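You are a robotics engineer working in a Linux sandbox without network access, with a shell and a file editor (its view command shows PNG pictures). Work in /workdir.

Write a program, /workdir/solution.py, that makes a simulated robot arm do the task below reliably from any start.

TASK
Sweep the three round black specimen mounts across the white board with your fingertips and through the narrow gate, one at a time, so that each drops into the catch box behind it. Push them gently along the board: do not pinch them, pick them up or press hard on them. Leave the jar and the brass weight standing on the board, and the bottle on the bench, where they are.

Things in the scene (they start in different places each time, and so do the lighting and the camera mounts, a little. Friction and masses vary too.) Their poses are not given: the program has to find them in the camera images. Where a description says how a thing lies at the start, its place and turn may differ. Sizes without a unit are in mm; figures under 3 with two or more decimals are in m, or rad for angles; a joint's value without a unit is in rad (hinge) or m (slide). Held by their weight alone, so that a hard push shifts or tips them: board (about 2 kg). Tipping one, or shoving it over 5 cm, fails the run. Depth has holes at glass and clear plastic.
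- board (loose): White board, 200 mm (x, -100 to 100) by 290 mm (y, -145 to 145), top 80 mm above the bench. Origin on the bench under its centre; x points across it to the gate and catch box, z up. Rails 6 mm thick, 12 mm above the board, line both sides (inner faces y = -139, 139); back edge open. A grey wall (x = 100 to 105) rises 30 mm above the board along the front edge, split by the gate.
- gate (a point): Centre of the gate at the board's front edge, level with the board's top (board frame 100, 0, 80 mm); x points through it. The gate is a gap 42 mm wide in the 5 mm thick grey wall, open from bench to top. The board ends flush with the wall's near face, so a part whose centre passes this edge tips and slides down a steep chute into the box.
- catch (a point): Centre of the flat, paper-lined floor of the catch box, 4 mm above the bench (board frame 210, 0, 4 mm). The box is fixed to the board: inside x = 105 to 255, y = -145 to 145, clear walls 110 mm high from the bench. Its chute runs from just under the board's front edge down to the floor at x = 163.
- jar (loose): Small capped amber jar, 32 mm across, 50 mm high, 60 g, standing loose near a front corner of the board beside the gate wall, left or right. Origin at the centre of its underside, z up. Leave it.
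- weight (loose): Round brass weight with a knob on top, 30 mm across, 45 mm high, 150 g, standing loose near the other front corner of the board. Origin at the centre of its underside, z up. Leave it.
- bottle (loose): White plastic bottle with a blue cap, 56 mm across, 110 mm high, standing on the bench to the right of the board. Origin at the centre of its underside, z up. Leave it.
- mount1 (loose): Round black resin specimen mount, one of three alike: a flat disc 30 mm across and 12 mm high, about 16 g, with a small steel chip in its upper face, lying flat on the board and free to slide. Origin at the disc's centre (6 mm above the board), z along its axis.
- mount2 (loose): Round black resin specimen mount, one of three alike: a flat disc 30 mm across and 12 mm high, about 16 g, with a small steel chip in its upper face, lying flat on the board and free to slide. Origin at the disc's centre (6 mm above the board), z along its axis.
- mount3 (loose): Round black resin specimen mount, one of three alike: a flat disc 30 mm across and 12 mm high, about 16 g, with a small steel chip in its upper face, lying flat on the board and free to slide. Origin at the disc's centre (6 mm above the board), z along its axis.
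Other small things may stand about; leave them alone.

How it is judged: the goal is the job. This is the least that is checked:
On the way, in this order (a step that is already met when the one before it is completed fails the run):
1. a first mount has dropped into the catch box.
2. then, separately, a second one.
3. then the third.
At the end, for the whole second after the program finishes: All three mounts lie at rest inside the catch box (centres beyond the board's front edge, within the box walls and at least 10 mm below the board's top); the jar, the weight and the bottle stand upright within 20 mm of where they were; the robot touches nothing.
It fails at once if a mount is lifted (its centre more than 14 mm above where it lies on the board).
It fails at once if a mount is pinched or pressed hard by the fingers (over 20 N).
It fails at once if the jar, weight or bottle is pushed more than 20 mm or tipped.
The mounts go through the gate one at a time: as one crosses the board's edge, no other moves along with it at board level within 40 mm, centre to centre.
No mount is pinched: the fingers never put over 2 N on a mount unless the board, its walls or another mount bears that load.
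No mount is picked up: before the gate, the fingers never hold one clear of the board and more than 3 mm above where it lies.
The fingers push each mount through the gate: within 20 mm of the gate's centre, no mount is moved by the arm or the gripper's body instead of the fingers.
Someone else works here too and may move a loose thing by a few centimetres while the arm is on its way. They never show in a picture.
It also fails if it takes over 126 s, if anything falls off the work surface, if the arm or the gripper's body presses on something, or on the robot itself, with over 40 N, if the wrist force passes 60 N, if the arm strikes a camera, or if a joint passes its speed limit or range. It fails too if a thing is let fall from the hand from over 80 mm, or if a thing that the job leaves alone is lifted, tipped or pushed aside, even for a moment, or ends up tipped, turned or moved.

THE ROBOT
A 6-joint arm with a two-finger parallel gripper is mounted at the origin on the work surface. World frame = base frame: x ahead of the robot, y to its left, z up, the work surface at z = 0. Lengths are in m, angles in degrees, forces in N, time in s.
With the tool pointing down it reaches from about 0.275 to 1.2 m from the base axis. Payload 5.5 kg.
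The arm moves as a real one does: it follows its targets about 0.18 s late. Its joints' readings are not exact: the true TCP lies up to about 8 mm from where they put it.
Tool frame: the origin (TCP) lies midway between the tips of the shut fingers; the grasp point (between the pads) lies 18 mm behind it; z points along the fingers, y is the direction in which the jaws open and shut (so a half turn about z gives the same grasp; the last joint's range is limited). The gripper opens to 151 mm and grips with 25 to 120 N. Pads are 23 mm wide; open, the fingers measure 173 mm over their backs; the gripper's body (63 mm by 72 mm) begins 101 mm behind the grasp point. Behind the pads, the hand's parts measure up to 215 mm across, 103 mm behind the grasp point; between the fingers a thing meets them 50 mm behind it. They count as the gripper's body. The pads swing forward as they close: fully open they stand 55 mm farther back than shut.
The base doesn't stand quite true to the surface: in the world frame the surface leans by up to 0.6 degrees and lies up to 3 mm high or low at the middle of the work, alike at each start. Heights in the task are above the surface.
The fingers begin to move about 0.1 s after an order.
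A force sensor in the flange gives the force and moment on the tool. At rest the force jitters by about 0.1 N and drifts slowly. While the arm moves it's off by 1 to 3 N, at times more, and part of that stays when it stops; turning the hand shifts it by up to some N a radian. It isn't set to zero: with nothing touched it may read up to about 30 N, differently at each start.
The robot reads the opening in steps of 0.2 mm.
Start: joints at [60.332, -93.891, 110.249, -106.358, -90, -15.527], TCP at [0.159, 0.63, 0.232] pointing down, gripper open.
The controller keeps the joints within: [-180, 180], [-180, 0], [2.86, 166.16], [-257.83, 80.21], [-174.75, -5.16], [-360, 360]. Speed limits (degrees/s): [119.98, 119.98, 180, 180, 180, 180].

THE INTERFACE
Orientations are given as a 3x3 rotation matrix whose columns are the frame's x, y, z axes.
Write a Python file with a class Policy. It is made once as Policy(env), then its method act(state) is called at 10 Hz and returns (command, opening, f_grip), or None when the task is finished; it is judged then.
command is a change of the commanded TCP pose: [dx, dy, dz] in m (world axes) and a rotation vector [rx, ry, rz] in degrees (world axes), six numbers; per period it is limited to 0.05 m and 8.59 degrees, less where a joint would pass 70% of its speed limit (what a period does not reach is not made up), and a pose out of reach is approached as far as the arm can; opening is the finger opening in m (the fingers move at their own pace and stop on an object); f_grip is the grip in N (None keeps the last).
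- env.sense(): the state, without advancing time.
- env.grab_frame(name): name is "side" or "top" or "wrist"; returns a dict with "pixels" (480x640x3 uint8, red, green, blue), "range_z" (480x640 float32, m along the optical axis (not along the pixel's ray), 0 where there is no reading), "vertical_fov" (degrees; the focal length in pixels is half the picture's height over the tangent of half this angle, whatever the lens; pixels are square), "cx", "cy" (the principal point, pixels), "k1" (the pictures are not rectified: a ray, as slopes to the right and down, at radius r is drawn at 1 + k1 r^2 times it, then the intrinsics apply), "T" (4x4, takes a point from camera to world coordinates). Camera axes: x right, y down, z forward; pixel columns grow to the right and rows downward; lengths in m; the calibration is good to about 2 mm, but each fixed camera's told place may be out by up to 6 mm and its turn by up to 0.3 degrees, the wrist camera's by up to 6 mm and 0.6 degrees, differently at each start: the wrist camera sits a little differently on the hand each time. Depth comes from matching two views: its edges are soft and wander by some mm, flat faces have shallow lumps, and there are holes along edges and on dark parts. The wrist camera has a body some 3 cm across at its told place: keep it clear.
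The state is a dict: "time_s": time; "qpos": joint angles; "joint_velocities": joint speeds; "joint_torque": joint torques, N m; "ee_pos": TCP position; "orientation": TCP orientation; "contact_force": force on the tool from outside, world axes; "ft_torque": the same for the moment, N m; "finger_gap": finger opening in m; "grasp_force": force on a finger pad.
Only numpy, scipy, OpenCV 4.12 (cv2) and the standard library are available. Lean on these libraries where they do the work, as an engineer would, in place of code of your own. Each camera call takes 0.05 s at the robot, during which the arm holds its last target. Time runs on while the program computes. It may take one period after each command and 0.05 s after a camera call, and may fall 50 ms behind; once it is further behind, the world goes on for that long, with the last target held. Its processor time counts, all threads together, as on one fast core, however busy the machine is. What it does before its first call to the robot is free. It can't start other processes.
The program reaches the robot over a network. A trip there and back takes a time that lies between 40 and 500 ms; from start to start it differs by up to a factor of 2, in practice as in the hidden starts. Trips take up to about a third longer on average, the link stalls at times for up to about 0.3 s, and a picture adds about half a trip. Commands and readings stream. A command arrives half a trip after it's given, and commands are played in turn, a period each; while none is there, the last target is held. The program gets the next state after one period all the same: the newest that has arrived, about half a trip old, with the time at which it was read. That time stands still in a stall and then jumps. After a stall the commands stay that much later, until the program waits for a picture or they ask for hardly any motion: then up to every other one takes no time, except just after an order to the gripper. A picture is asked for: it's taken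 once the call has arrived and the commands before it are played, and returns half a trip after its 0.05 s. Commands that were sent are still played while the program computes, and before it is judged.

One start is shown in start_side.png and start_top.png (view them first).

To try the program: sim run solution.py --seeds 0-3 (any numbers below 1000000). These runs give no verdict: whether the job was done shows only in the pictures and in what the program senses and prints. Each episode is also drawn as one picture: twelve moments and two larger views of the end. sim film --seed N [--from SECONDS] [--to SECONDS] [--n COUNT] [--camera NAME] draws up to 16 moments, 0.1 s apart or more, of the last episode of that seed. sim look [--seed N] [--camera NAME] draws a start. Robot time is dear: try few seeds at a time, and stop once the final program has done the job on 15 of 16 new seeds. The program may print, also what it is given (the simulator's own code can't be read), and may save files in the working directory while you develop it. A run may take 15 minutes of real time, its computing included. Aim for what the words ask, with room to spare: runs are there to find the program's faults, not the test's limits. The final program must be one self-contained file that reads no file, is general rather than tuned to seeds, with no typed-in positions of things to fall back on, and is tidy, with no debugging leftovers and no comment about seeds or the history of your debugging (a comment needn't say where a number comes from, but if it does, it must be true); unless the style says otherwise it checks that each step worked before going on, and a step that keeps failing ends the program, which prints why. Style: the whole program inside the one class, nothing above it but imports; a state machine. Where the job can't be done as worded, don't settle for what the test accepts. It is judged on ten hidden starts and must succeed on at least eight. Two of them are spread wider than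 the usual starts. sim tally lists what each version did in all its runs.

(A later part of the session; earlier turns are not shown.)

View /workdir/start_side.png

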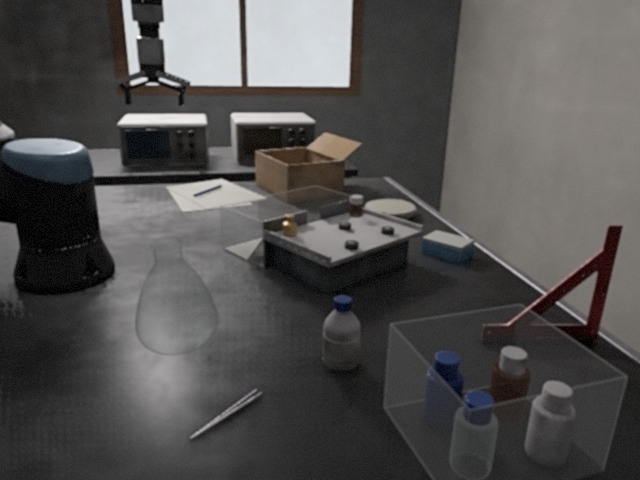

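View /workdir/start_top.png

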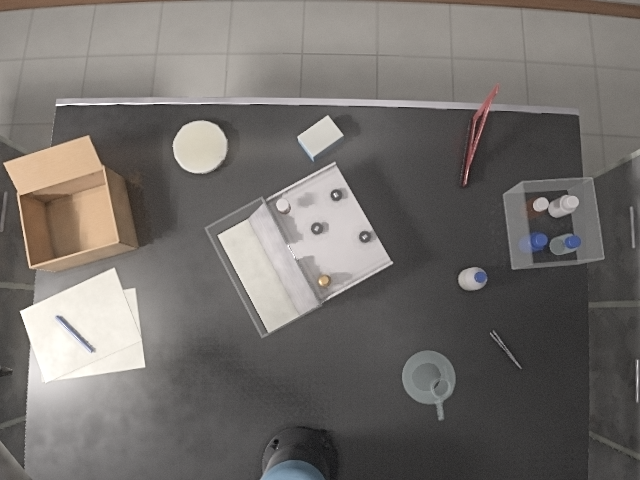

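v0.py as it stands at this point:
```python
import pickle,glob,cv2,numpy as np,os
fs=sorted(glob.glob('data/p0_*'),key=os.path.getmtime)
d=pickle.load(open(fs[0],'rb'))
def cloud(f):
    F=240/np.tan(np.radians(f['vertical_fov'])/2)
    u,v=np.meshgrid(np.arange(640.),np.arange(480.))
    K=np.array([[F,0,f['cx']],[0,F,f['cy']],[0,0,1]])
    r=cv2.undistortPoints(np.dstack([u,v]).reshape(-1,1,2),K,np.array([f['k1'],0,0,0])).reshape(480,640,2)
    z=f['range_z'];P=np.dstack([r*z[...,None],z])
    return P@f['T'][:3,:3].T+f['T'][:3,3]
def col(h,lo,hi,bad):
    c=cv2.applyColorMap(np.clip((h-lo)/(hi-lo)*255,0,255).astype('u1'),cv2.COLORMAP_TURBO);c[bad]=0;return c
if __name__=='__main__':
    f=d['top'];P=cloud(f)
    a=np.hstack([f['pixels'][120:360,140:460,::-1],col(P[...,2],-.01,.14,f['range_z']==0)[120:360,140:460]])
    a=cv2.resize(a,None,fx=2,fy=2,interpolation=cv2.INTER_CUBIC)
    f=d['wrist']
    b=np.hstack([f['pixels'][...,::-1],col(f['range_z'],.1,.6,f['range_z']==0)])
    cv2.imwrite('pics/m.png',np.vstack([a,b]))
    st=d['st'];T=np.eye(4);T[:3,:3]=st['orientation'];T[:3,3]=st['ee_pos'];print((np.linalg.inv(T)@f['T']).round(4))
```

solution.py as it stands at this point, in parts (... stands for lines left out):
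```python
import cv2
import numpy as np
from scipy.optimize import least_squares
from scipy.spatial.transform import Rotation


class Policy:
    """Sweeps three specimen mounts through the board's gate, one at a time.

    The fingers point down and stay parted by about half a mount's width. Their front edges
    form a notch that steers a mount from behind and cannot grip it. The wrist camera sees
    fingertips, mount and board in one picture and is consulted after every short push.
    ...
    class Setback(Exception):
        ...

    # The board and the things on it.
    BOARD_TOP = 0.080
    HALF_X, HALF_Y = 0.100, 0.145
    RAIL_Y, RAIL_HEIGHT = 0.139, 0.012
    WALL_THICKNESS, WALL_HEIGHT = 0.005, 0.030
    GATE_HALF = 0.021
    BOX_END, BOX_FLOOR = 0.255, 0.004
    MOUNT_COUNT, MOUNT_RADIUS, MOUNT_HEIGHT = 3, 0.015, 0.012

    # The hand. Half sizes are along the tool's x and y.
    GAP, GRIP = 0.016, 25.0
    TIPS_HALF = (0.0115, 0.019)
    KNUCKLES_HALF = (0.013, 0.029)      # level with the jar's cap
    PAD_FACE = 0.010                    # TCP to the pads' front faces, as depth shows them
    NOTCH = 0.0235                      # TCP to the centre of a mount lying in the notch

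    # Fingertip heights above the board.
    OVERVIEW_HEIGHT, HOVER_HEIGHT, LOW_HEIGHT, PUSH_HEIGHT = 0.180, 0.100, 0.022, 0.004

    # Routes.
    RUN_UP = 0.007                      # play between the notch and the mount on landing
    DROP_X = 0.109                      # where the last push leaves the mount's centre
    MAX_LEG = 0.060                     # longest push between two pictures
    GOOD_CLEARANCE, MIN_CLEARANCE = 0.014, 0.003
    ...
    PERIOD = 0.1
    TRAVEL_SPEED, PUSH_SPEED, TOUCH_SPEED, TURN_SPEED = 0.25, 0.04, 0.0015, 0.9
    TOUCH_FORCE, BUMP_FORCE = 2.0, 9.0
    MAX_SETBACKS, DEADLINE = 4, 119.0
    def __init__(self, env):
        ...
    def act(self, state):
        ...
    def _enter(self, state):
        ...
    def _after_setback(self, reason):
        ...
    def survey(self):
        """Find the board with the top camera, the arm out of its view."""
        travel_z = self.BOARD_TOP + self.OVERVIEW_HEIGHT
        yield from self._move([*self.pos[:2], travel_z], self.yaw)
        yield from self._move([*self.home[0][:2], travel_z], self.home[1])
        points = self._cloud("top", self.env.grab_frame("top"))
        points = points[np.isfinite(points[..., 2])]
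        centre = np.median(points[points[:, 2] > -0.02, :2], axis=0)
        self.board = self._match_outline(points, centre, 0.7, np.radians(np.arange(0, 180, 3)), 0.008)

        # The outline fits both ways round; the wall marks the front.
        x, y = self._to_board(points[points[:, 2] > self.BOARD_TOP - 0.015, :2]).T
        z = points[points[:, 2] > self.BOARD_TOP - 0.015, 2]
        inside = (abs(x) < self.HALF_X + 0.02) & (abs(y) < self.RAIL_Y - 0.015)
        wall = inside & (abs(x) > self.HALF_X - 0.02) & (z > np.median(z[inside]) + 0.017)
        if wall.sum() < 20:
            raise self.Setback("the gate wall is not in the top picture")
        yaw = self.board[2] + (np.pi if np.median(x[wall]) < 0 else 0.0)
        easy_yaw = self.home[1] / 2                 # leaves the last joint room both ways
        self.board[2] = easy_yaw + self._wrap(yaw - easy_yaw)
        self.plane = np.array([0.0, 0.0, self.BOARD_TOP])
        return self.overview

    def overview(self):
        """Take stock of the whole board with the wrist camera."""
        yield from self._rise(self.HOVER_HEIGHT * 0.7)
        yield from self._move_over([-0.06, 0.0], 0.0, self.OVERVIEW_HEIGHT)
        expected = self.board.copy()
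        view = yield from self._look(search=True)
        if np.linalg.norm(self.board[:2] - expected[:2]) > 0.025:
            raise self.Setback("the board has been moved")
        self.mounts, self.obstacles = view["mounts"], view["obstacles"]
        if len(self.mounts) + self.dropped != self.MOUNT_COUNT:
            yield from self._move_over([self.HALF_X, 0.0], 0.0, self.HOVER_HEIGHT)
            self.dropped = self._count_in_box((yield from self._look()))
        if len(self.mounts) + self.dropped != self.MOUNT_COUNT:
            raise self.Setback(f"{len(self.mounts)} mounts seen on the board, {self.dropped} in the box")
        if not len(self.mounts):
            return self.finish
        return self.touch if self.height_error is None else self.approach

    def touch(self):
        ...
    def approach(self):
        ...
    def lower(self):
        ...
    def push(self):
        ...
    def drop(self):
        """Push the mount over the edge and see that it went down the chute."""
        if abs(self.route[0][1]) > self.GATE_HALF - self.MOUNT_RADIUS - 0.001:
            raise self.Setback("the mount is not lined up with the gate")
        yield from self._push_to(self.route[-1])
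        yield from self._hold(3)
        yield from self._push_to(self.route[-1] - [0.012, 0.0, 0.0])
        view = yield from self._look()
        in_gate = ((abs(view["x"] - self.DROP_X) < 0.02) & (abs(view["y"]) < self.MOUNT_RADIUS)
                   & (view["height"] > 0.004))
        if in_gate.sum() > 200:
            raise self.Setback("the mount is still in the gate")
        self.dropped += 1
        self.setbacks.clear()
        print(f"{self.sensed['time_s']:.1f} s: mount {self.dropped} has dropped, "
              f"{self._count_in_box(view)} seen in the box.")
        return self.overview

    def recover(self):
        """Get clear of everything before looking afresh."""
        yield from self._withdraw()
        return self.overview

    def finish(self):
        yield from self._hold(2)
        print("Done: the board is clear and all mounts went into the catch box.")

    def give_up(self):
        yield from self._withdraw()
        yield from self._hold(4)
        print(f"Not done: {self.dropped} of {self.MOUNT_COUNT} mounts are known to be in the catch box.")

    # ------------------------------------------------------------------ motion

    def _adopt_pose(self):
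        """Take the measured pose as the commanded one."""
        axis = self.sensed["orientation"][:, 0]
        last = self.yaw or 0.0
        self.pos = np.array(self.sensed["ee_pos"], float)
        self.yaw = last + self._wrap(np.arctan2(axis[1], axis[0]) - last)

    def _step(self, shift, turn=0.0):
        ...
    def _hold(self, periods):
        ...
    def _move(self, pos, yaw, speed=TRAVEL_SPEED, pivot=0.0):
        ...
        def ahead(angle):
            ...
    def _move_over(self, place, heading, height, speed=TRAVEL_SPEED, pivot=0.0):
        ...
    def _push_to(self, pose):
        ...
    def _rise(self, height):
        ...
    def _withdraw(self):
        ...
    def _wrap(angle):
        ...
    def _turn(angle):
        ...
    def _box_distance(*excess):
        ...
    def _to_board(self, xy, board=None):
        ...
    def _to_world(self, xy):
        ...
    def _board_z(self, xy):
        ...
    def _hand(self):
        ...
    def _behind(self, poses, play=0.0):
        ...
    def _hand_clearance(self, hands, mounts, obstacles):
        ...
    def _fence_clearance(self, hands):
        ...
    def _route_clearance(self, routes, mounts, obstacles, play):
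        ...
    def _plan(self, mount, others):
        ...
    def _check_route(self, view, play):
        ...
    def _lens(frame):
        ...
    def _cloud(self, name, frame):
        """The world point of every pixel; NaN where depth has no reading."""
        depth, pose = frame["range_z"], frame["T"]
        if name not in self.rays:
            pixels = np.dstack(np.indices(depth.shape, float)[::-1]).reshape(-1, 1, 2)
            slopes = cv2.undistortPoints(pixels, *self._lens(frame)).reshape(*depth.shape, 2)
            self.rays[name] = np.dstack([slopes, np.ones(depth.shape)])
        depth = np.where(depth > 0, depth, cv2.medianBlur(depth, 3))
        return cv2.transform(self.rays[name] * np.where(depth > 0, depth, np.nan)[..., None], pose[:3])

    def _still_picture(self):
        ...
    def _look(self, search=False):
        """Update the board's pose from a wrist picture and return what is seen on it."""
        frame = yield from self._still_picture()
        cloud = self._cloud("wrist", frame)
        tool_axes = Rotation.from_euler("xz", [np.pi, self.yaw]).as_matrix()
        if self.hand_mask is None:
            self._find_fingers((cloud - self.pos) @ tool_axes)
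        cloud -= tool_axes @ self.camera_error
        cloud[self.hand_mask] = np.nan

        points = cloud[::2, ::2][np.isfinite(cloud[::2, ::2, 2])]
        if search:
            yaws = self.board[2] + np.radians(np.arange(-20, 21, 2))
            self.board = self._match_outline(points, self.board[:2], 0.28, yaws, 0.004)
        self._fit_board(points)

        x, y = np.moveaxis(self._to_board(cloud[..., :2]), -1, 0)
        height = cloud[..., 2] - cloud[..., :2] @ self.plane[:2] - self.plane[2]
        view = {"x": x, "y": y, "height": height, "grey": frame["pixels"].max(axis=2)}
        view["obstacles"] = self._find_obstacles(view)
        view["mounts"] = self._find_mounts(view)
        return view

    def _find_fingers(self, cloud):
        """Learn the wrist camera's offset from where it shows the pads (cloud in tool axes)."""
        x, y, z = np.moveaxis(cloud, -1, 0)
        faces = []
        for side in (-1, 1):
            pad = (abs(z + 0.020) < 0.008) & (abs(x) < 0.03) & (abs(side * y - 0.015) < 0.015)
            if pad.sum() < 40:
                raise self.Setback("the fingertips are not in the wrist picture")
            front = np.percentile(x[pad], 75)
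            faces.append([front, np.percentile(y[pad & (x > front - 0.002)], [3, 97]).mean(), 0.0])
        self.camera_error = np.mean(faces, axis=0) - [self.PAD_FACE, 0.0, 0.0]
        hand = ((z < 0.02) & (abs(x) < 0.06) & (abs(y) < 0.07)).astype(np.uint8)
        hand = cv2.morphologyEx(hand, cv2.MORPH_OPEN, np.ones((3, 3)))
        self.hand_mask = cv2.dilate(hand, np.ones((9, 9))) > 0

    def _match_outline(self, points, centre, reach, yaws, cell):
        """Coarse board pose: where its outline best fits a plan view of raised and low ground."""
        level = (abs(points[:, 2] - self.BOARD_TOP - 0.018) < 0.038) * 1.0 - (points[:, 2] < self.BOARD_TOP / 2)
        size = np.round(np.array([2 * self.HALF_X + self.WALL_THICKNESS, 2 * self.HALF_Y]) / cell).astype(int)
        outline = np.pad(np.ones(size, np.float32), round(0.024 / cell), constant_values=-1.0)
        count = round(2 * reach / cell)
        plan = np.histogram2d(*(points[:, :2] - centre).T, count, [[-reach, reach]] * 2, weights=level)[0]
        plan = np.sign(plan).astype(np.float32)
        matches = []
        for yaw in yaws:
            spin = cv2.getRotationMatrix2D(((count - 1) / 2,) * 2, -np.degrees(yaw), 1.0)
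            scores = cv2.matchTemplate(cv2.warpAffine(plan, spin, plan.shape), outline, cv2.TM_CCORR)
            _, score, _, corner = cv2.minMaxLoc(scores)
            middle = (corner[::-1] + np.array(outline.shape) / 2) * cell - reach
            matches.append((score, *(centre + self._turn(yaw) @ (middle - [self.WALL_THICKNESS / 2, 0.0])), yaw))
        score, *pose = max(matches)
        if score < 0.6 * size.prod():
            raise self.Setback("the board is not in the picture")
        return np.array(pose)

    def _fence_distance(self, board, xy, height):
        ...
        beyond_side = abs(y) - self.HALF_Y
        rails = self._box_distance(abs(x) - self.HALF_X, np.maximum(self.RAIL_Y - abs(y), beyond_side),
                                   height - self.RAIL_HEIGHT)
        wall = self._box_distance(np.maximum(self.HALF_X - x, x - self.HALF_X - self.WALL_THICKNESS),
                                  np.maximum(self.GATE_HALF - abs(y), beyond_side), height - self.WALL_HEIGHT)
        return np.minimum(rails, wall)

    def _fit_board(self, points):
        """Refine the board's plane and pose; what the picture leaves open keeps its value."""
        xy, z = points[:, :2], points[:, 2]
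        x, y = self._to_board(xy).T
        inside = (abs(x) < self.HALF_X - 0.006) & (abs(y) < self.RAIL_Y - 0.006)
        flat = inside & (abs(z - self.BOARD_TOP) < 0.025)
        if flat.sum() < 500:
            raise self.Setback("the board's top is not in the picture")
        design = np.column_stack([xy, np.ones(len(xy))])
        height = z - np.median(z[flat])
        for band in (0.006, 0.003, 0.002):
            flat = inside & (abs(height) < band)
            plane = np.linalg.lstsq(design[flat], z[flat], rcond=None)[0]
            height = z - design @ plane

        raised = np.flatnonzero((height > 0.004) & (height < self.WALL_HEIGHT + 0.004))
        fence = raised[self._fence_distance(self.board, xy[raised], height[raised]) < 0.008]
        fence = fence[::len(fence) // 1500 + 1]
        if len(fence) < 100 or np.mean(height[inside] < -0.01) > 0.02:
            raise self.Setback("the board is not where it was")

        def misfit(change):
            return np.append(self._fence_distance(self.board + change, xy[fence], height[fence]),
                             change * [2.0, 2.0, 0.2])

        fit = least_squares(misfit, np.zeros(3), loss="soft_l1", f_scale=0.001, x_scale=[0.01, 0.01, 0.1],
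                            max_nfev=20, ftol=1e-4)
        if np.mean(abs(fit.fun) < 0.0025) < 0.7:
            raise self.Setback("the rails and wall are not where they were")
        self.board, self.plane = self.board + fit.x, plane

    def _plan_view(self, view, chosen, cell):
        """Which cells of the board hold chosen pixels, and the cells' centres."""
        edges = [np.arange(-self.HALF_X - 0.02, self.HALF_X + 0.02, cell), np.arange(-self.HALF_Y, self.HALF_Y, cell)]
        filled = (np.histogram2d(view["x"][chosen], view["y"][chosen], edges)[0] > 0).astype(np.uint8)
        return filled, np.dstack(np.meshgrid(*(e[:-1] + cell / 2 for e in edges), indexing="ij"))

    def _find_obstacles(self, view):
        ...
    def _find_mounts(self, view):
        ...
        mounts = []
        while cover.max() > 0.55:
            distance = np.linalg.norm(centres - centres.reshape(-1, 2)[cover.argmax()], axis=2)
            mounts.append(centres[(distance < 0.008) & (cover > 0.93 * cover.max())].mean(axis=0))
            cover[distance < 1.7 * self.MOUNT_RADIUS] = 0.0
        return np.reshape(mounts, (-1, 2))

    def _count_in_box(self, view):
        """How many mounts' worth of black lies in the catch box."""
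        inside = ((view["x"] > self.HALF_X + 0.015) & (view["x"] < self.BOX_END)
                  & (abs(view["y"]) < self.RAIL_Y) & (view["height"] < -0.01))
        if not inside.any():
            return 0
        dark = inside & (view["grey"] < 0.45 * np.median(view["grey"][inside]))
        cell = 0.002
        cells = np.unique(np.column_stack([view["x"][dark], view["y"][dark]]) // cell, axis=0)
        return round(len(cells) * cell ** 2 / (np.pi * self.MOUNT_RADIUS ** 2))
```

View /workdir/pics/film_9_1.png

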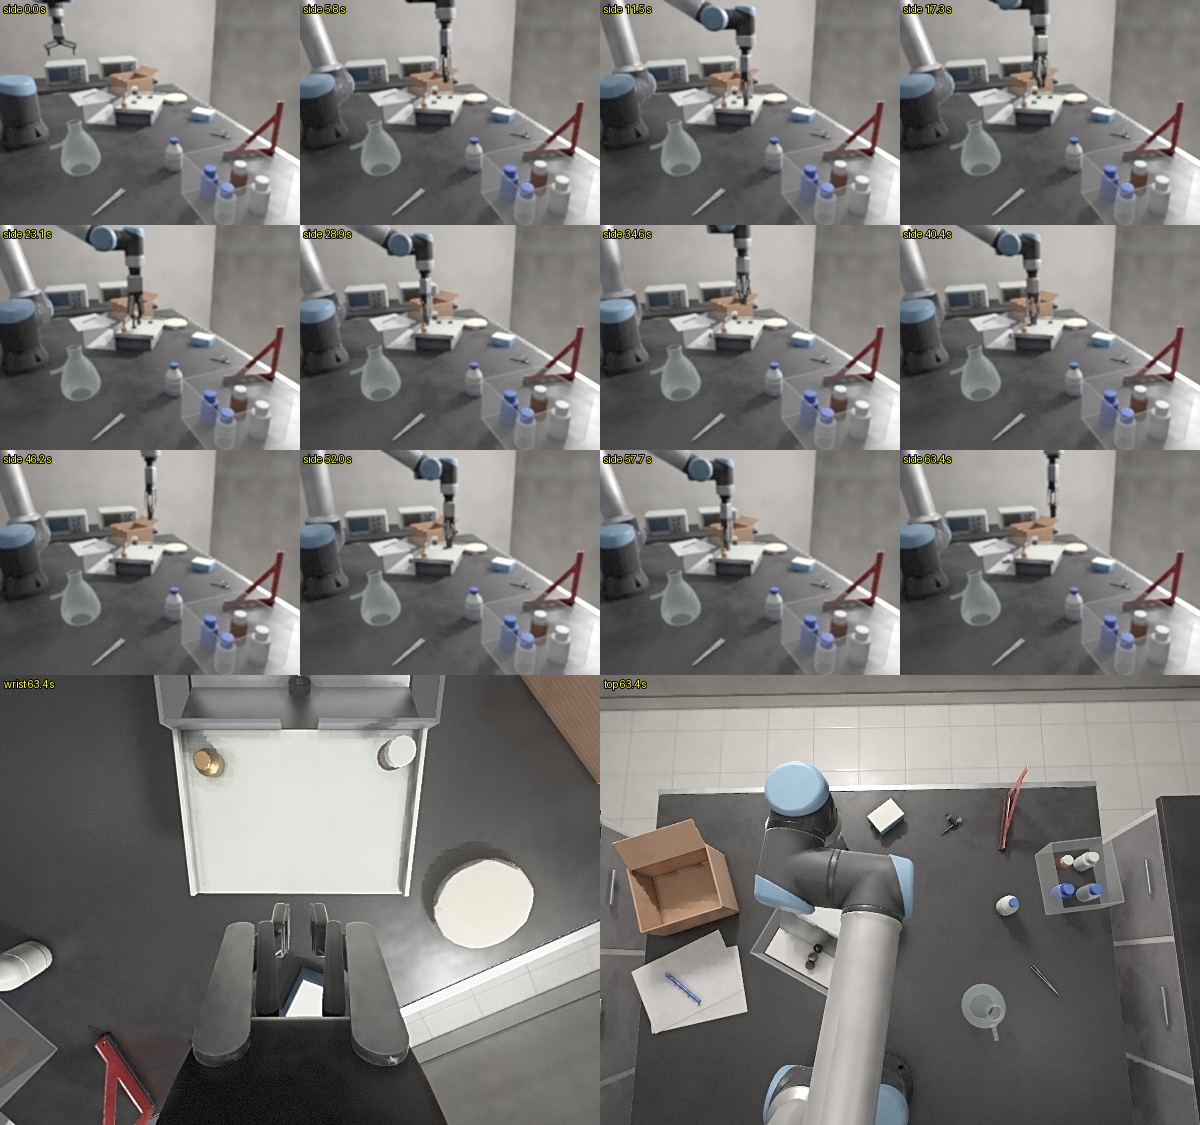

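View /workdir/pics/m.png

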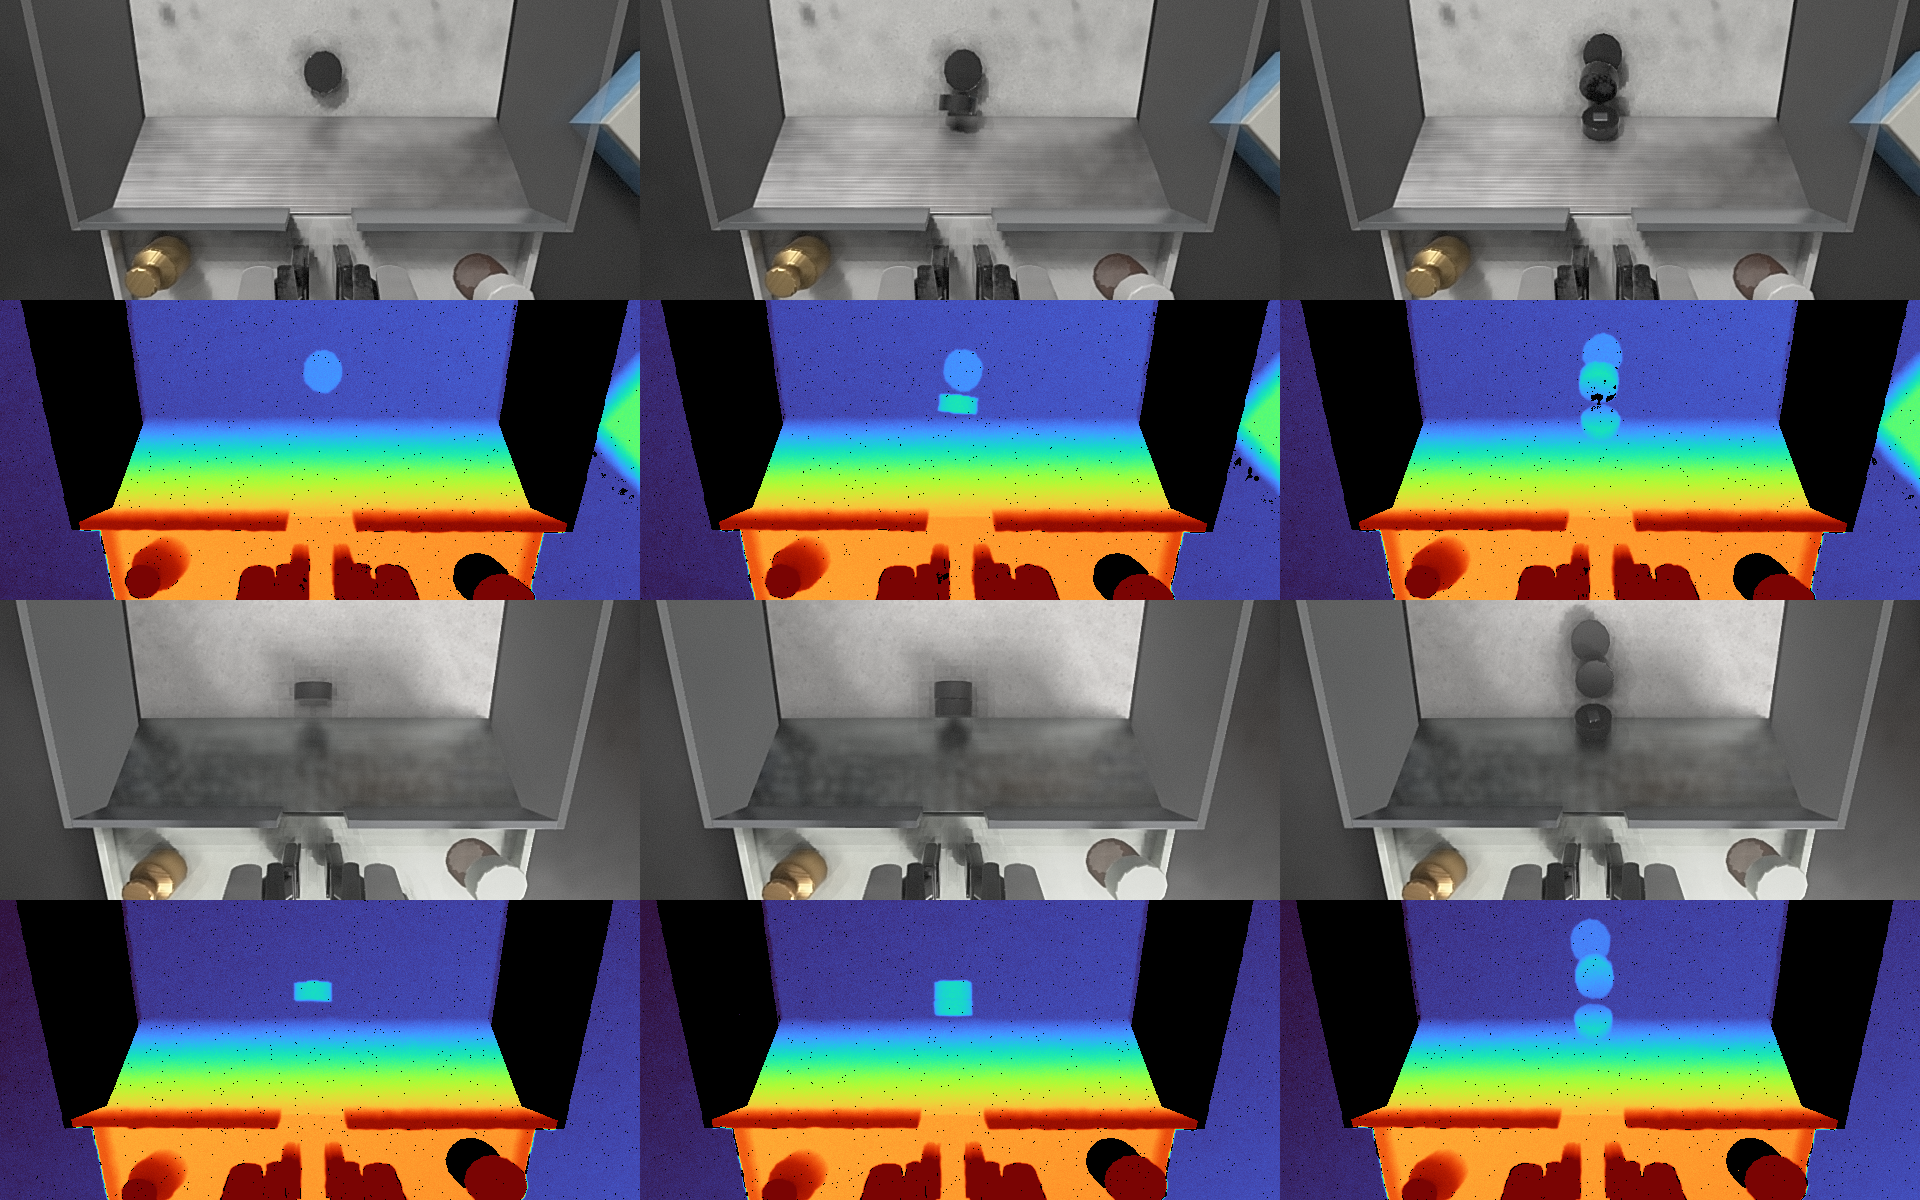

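```bash
cd /workdir; cat > t1.py <<'E'
from v0 import *
from solution import Policy
np.set_printoptions(precision=1,suppress=True,linewidth=200)
class Env:
    def grab_frame(s,n): return s.f
    def sense(s): return s.st
def run(g):
    try:
        while 1: next(g)
    except StopIteration as e: return e.value
U=[1e3,1e3,57.3]
if __name__=='__main__':
  for fn in sorted(glob.glob('data/p0_*')):
    d=pickle.load(open(fn,'rb'));e=Env();e.f=d['top'];p=Policy(e);p.sensed=d['st'];p._adopt_pose();p.home=(p.pos.copy(),p.yaw)
    run(p.survey());print(fn,p.board*U)
  ims=[]
  for t in ('138341','130152'):
    D=pickle.load(open(f'data/r_{t}.pkl','rb'))
    for r in [r for r in D['rec'] if r['state']=='overview'][:3]:
        e=Env();e.f=r['f'];e.st=r['st'];p=Policy(e);p.pos=r['pos'];p.yaw=r['yaw'];p.board=r['board'].copy()
        o=p._fit_board
        def fb(pts): print('  prior',r['board']*U,'coarse',p.board*U,end=' ');o(pts);print(p.board*U)
        p._fit_board=fb
        try: run(p._look(True))
        except p.Setback as x: print(x)
        ims.append(col(cloud(e.f)[...,2],0.04,.12,e.f['range_z']==0))
  cv2.imwrite('pics/m.png',np.vstack([np.hstack(ims[:3]),np.hstack(ims[3:])]))
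E
python3 t1.py
```

View /workdir/pics/m.png

```text
data/p0_41672.pkl [554.6 127.4 150. ]
data/p0_50368.pkl [ 551.8 -113.7   78. ]
data/p0_78752.pkl [503.2 -59.2  78. ]
data/p0_81578.pkl [566.9 -19.1 120. ]
  prior [ 554.5 -114.    75. ] coarse [ 534.2 -107.5   93. ] the rails and wall are not where they were
  prior [ 534.2 -107.5   93. ] coarse [ 538.3 -104.2   87. ] [ 546.  -116.6   77. ]
  prior [ 547.3 -115.9   76.1] coarse [ 544.3 -128.    76.1] [ 545.3 -118.4   77.5]
  prior [554.8 126.8 150. ] coarse [547.9 121.4 152. ] [556.3 118.1 151. ]
  prior [561.2 112.6 150.8] coarse [561.6 112.4 150.8] [563.4 114.  150.8]
  prior [563.1 114.4 151. ] coarse [563.5 114.2 151. ] [563.4 113.8 150.8]
```

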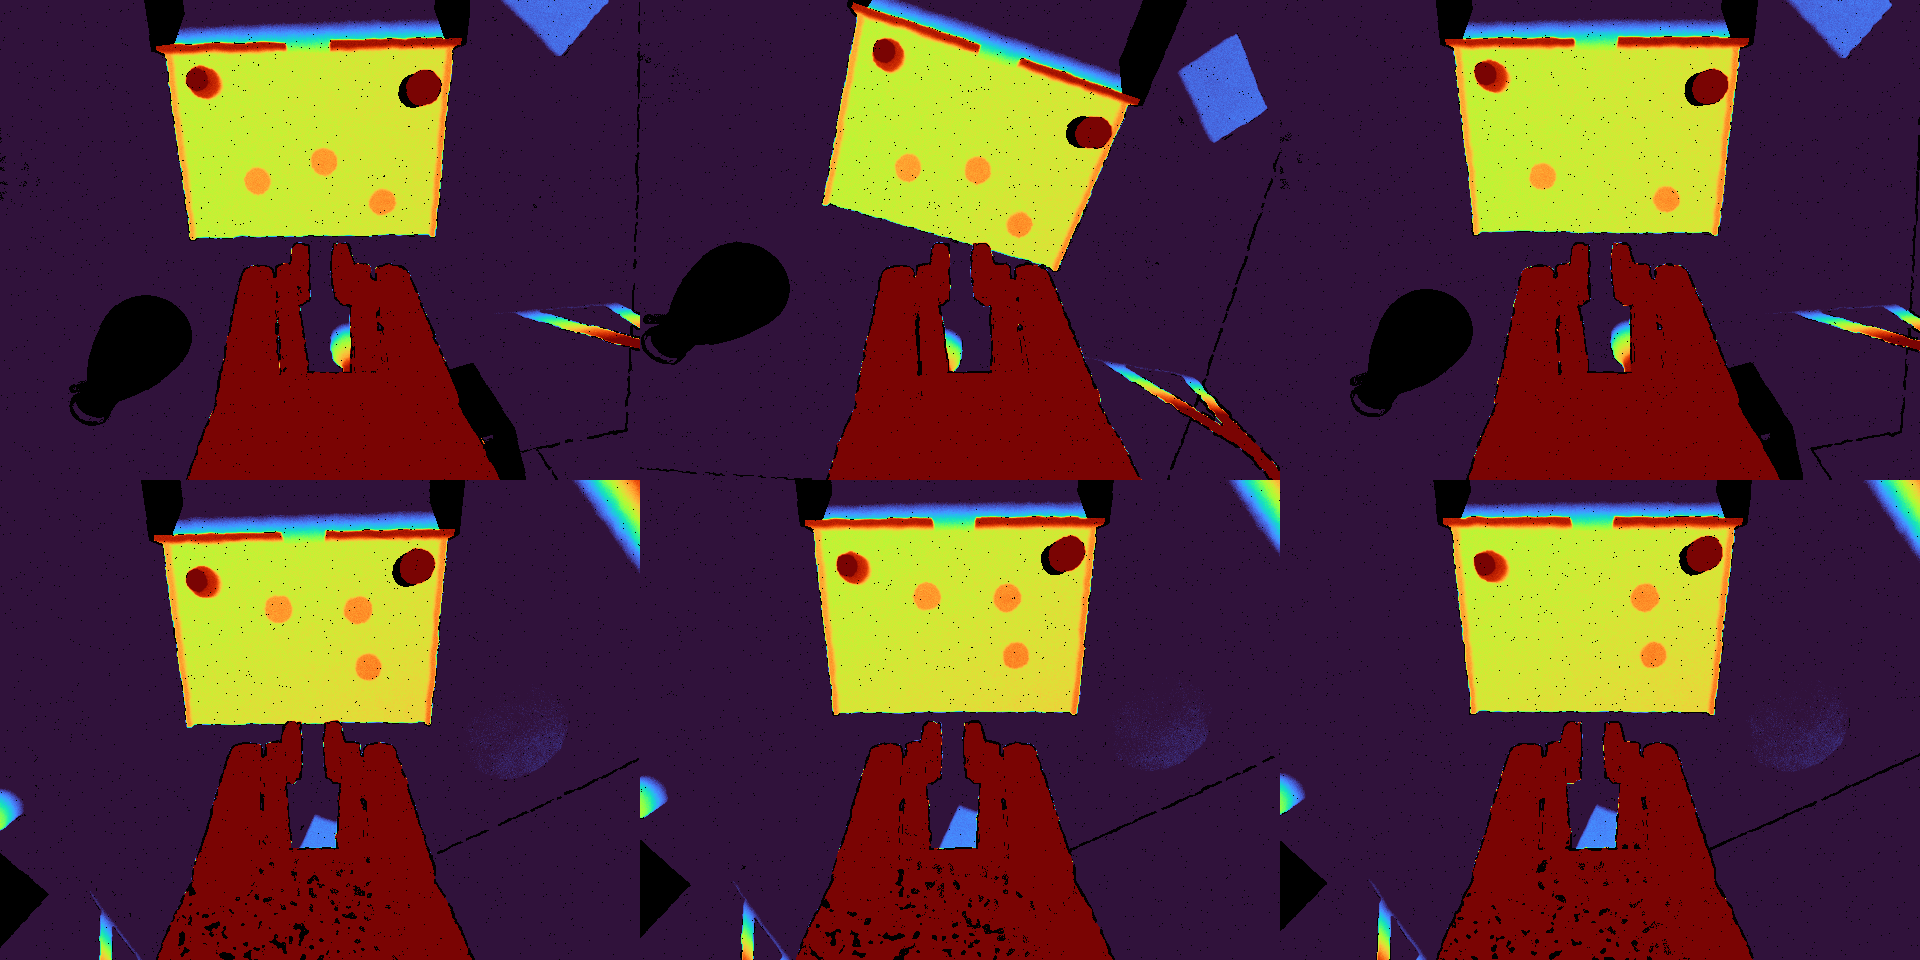

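```bash
cd /workdir; cat > t2.py <<'E'
from v0 import *
for t in ('138341','130152'):
    D=pickle.load(open(f'data/r_{t}.pkl','rb'));m=cv2.erode(cv2.morphologyEx(D['mask'].astype('u1'),cv2.MORPH_CLOSE,np.ones((15,15))),np.ones((21,21)))>0
    g=np.concatenate([cv2.blur(r['f']['pixels'].max(2),(3,3))[m] for r in D['rec']]);h=np.concatenate([r['f']['range_z'][m]==0 for r in D['rec']])
    print([(a,round(float(h[(g>=a)&(g<a+4)].mean()),2)) for a in range(0,60,4) if ((g>=a)&(g<a+4)).any()])
    F=D['F'];p=F[:,4]>0;e=np.flatnonzero(np.diff(p.astype(int)));print([np.linalg.norm(np.ptp(F[a+3:b,1:4],axis=0)).round(1) for a,b in e.reshape(-1,2)],F[p,5].max())
E
python3 t2.py
```

```text
[(0, 0.23), (4, 0.09), (8, 0.12), (12, 0.15), (16, 0.11), (20, 0.14), (24, 0.12), (28, 0.12), (32, 0.09), (36, 0.04), (40, 0.02), (44, 0.01), (48, 0.01), (52, 0.01), (56, 0.01)]
[np.float64(3.4), np.float64(5.8), np.float64(5.1)] 0.048412164906039834
[(4, 0.11), (8, 0.1), (12, 0.1), (16, 0.12), (20, 0.12), (24, 0.12), (28, 0.11), (32, 0.08), (36, 0.04), (40, 0.01), (44, 0.01), (48, 0.01), (52, 0.01), (56, 0.01)]
[np.float64(5.5), np.float64(6.3), np.float64(4.7)] 0.05370953644160181
```

```bash
cd /workdir; cat > ed.py <<'E'
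s=open('solution.py').read()
def rep(a,b):
    global s
    assert s.count(a)==1,a
    s=s.replace(a,b)
def between(a,b,new):
    global s
    i=s.index(a);j=s.index(b,i) if b else len(s)
    s=s[:i]+new+s[j:]
rep("from scipy.optimize","from scipy.ndimage import distance_transform_edt\nfrom scipy.optimize")
rep("import Rotation\n","import Rotation\nfrom scipy.stats import binned_statistic_2d\n")
rep("    BOX_END, BOX_FLOOR = 0.255, 0.004\n","    BOX_END = 0.255\n")
rep("NOTCH = 0.0235","NOTCH = 0.0227")
rep("2.0, 9.0","2.0, 10.0")
rep("""        depth = np.where(depth > 0, depth, cv2.medianBlur(depth, 3))
        return cv2.transform(self.rays[name] * np.where(depth > 0, depth, np.nan)[..., None], pose[:3])
""","""        gap, nearest = distance_transform_edt(depth == 0, return_indices=True)
        bridged = np.where(frame["pixels"].max(axis=2) < 45, 5, 1)      # dark parts have wider holes
        depth = np.where(gap <= bridged, depth[tuple(nearest)], np.nan)
        return cv2.transform(self.rays[name] * depth[..., None], pose[:3])
""")
rep("The world point of every pixel; NaN where depth has no reading.","The world point of every pixel. Small holes in depth are filled, large ones are NaN.")
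between("        level = (abs(points","        size =","""        raised = points[abs(points[:, 2] - self.BOARD_TOP - 0.022) < 0.034, :2]
""")
rep("a plan view of raised and low ground","a plan view of what lies at its height")
between("        plan = np.histogram2d","        matches = []","""        plan = (np.histogram2d(*(raised - centre).T, count, [[-reach, reach]] * 2)[0] > 0).astype(np.float32)
""")
between("        points = points[np.isfinite(points[..., 2])]","        inside = (abs(x) < self.HALF_X + 0.02)","""        centre = np.median(points[abs(points[..., 2]) < 0.02, :2], axis=0)      # of the bench
        points = points[points[..., 2] > self.BOARD_TOP - 0.015]
        self.board = self._match_outline(points, centre, 0.8, np.radians(np.arange(0, 180, 3)), 0.008)

        # The outline fits both ways round; the wall marks the front.
        (x, y), z = self._to_board(points[:, :2]).T, points[:, 2]
""")
rep("""yaws, 0.004)
        self._fit_board(points)
""","""yaws, 0.004)
        self._fit_board(points, (0.016, 0.008, 0.005) if search else (0.008, 0.005))
""")
rep('''def _fit_board(self, points):
        """Refine the board's plane and pose; what the picture leaves open keeps its value."""''',
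'''def _fit_board(self, points, margins):
        """Refine the board's plane, then its pose from points ever closer to its rails and wall.

        Whatever the picture leaves open keeps its value.
        """''')
between("        raised = np.flatnonzero","    def _plan_view","""        if np.mean(height[inside] < -0.01) > 0.02:
            raise self.Setback("the board is not where it was")

        def misfit(change, chosen):
            return np.append(self._fence_distance(self.board + change, xy[chosen], height[chosen]),
                             change * [2.0, 2.0, 0.2])

        raised = np.flatnonzero((height > 0.004) & (height < self.WALL_HEIGHT + 0.004))
        change = np.zeros(3)
        for margin in margins:
            fence = raised[self._fence_distance(self.board + change, xy[raised], height[raised]) < margin]
            if len(fence) < 100:
                raise self.Setback("the rails and wall are not where they were")
            fit = least_squares(misfit, change, args=(fence[::len(fence) // 1500 + 1],), loss="soft_l1",
                                f_scale=0.001, x_scale=[0.01, 0.01, 0.1], max_nfev=25, ftol=1e-5)
            change = fit.x
        if np.mean(abs(fit.fun) < 0.0025) < 0.7:
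            raise self.Setback("the rails and wall do not fit the picture")
        self.board, self.plane = self.board + change, plane

""")
rep(', "grey": frame["pixels"].max(axis=2)}','}')
between("    def _count_in_box",None,'''    def _box_contents(self, view):
        """A map of what lies on the chute and the box's floor, in mounts' volumes per cell."""
        cell = 0.003
        seen = view["height"] < 0.0
        edges = [np.arange(self.DROP_X, self.BOX_END, cell), np.arange(-self.HALF_Y, self.HALF_Y, cell)]
        heights = binned_statistic_2d(view["x"][seen], view["y"][seen], view["height"][seen], bins=edges)[0]
        heights = np.ma.masked_invalid(heights)
        above = (heights - np.ma.median(heights, axis=1, keepdims=True)).filled(0.0)
        above[above < 0.005] = 0.0
        return above * cell ** 2 / (np.pi * self.MOUNT_RADIUS ** 2 * self.MOUNT_HEIGHT)
''')
rep("""            yield from self._move_over([self.HALF_X, 0.0], 0.0, self.HOVER_HEIGHT)
            self.dropped = self._count_in_box((yield from self._look()))
""","""            contents = yield from self._look_in_box()
            self.dropped = min(round(contents.sum()), max(self.MOUNT_COUNT - len(self.mounts), 0))
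""")
between("        self.dropped += 1","        return self.overview\n\n    def recover","""        if round(self._box_contents(view).sum()) <= self.dropped:
            raise self.Setback("the mount is not to be seen in the box")
        self.dropped += 1
        self.setbacks.clear()
        print(f"{self.sensed['time_s']:.1f} s: mount {self.dropped} is in the box.")
""")
between("    def finish","    def give_up",'''    def finish(self):
        """Wait for the box to be still: a mount that lands on its rim can roll about."""
        before = yield from self._look_in_box()
        for _ in range(12):
            yield from self._hold(4)
            after = yield from self._look_in_box()
            if abs(after - before).sum() < 0.5:
                print("Done: all mounts lie at rest in the catch box.")
                return None
            before = after
        print("Stopping: all mounts are in the catch box, but they do not come to rest.")
        return None

''')
rep('''    def give_up(self):
''','''    def give_up(self):
        """End with the hand clear of the board."""
''')
rep("    def _find_fingers",'''    def _look_in_box(self):
        yield from self._move_over([self.HALF_X, 0.0], 0.0, self.HOVER_HEIGHT)
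        return self._box_contents((yield from self._look()))

    def _find_fingers''')
open('solution.py','w').write(s)
E
grep -c _box_contents solution.py; python3 ed.py; sed -i 's/def fb(pts)/def fb(pts,m)/; s/o(pts)/o(pts,m)/' t1.py; python3 t1.py
cat >> dbg_tail.py <<'E'
    def _box_contents(s,v):
        c=super()._box_contents(v); l=getattr(s,'lastc',c); s.lastc=c
        print('   box %.2f diff %.2f'%(c.sum(),abs(c-l).sum()))
        return c
E
cat > t3.py <<'E'
import numpy as np,time,sys
from solution import Policy
np.set_printoptions(precision=0,suppress=True,linewidth=200)
rng=np.random.default_rng(0);p=Policy(None)
for name,X,Y,sep,so in (('usual',(-.065,.05),.09,.05,.048),('wide',(-.08,.065),.11,.038,.04)):
  bad=0;L=[];C=[];t=time.time()
  for it in range(60):
    p.obstacles=np.array([[rng.uniform(.055,.075),s*rng.uniform(.095,.112),.017] for s in(1,-1)])
    M=[]
    while len(M)<3:
        m=np.array([rng.uniform(*X),rng.uniform(-Y,Y)])
        if all(np.linalg.norm(m-o)>sep for o in M) and np.linalg.norm(p.obstacles[:,:2]-m,axis=1).min()>so:M.append(m)
    M=np.array(M);n=0
    while len(M):
        pl=[p._plan(m,np.delete(M,i,0)) for i,m in enumerate(M)];b=np.argmin([c for c,_ in pl])
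        if not np.isfinite(pl[b][0]): bad+=1;print(M.ravel()*1e3,p.obstacles[:,:2].ravel()*1e3);break
        M=np.delete(M,b,0);n+=len(pl[b][1]);C.append(p._route_clearance(np.array([pl[b][1][:-1]]),M,p.obstacles,p.RUN_UP).min())
    L.append(n)
  print(name,bad,np.percentile(L,[50,100]),np.percentile(C,[0,5,20])*1e3,(time.time()-t)/360)
E
python3 t3.py
```

```text
0
data/p0_41672.pkl [551.8 123.6 150. ]
data/p0_50368.pkl [ 550.6 -110.4   78. ]
data/p0_78752.pkl [502.6 -53.4  84. ]
data/p0_81578.pkl [563.6 -14.7 123. ]
  prior [ 554.5 -114.    75. ] coarse [ 545.6 -116.2   75. ] [ 546.  -115.4   76.1]
  prior [ 534.2 -107.5   93. ] coarse [ 544.9 -114.6   77. ] [ 546.8 -115.3   76.1]
  prior [ 547.3 -115.9   76.1] coarse [ 547.2 -116.4   76.1] [ 545.6 -115.5   76.1]
  prior [554.8 126.8 150. ] coarse [562.  113.9 152. ] [563.4 114.  150.8]
  prior [561.2 112.6 150.8] coarse [563.6 115.9 150.8] [563.3 113.9 150.8]
  prior [563.1 114.4 151. ] coarse [563.5 114.2 151. ] [563.3 113.6 150.8]
usual 0 [16. 21.] [ 4. 11. 13.] 0.035080413023630776
[   7. -104.  -31. -110.] [  64.  105.   62. -103.]
[  15. -107.] [  57.   99.   71. -109.]
[63. 44.] [  70.  102.   57. -109.]
[   8. -106.] [  63.   97.   66. -101.]
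[62. 62.] [  64.  109.   61. -106.]
[  21. -109.] [  69.  109.   66. -106.]
[   2. -104.] [  57.  112.   68. -103.]
[12. 99.] [  58.   98.   55. -107.]
[16. 91. 45. 64.] [  61.  109.   59. -101.]
[20. 93.] [  59.  111.   61. -107.]
[ 42. -74.] [  61.  111.   59. -110.]
[ 41. -74.] [  66.  101.   72. -103.]
[  7. 107.] [  62.  111.   72. -102.]
wide 13 [16. 22.] [ 3.  5. 11.] 0.03433718946244982
```

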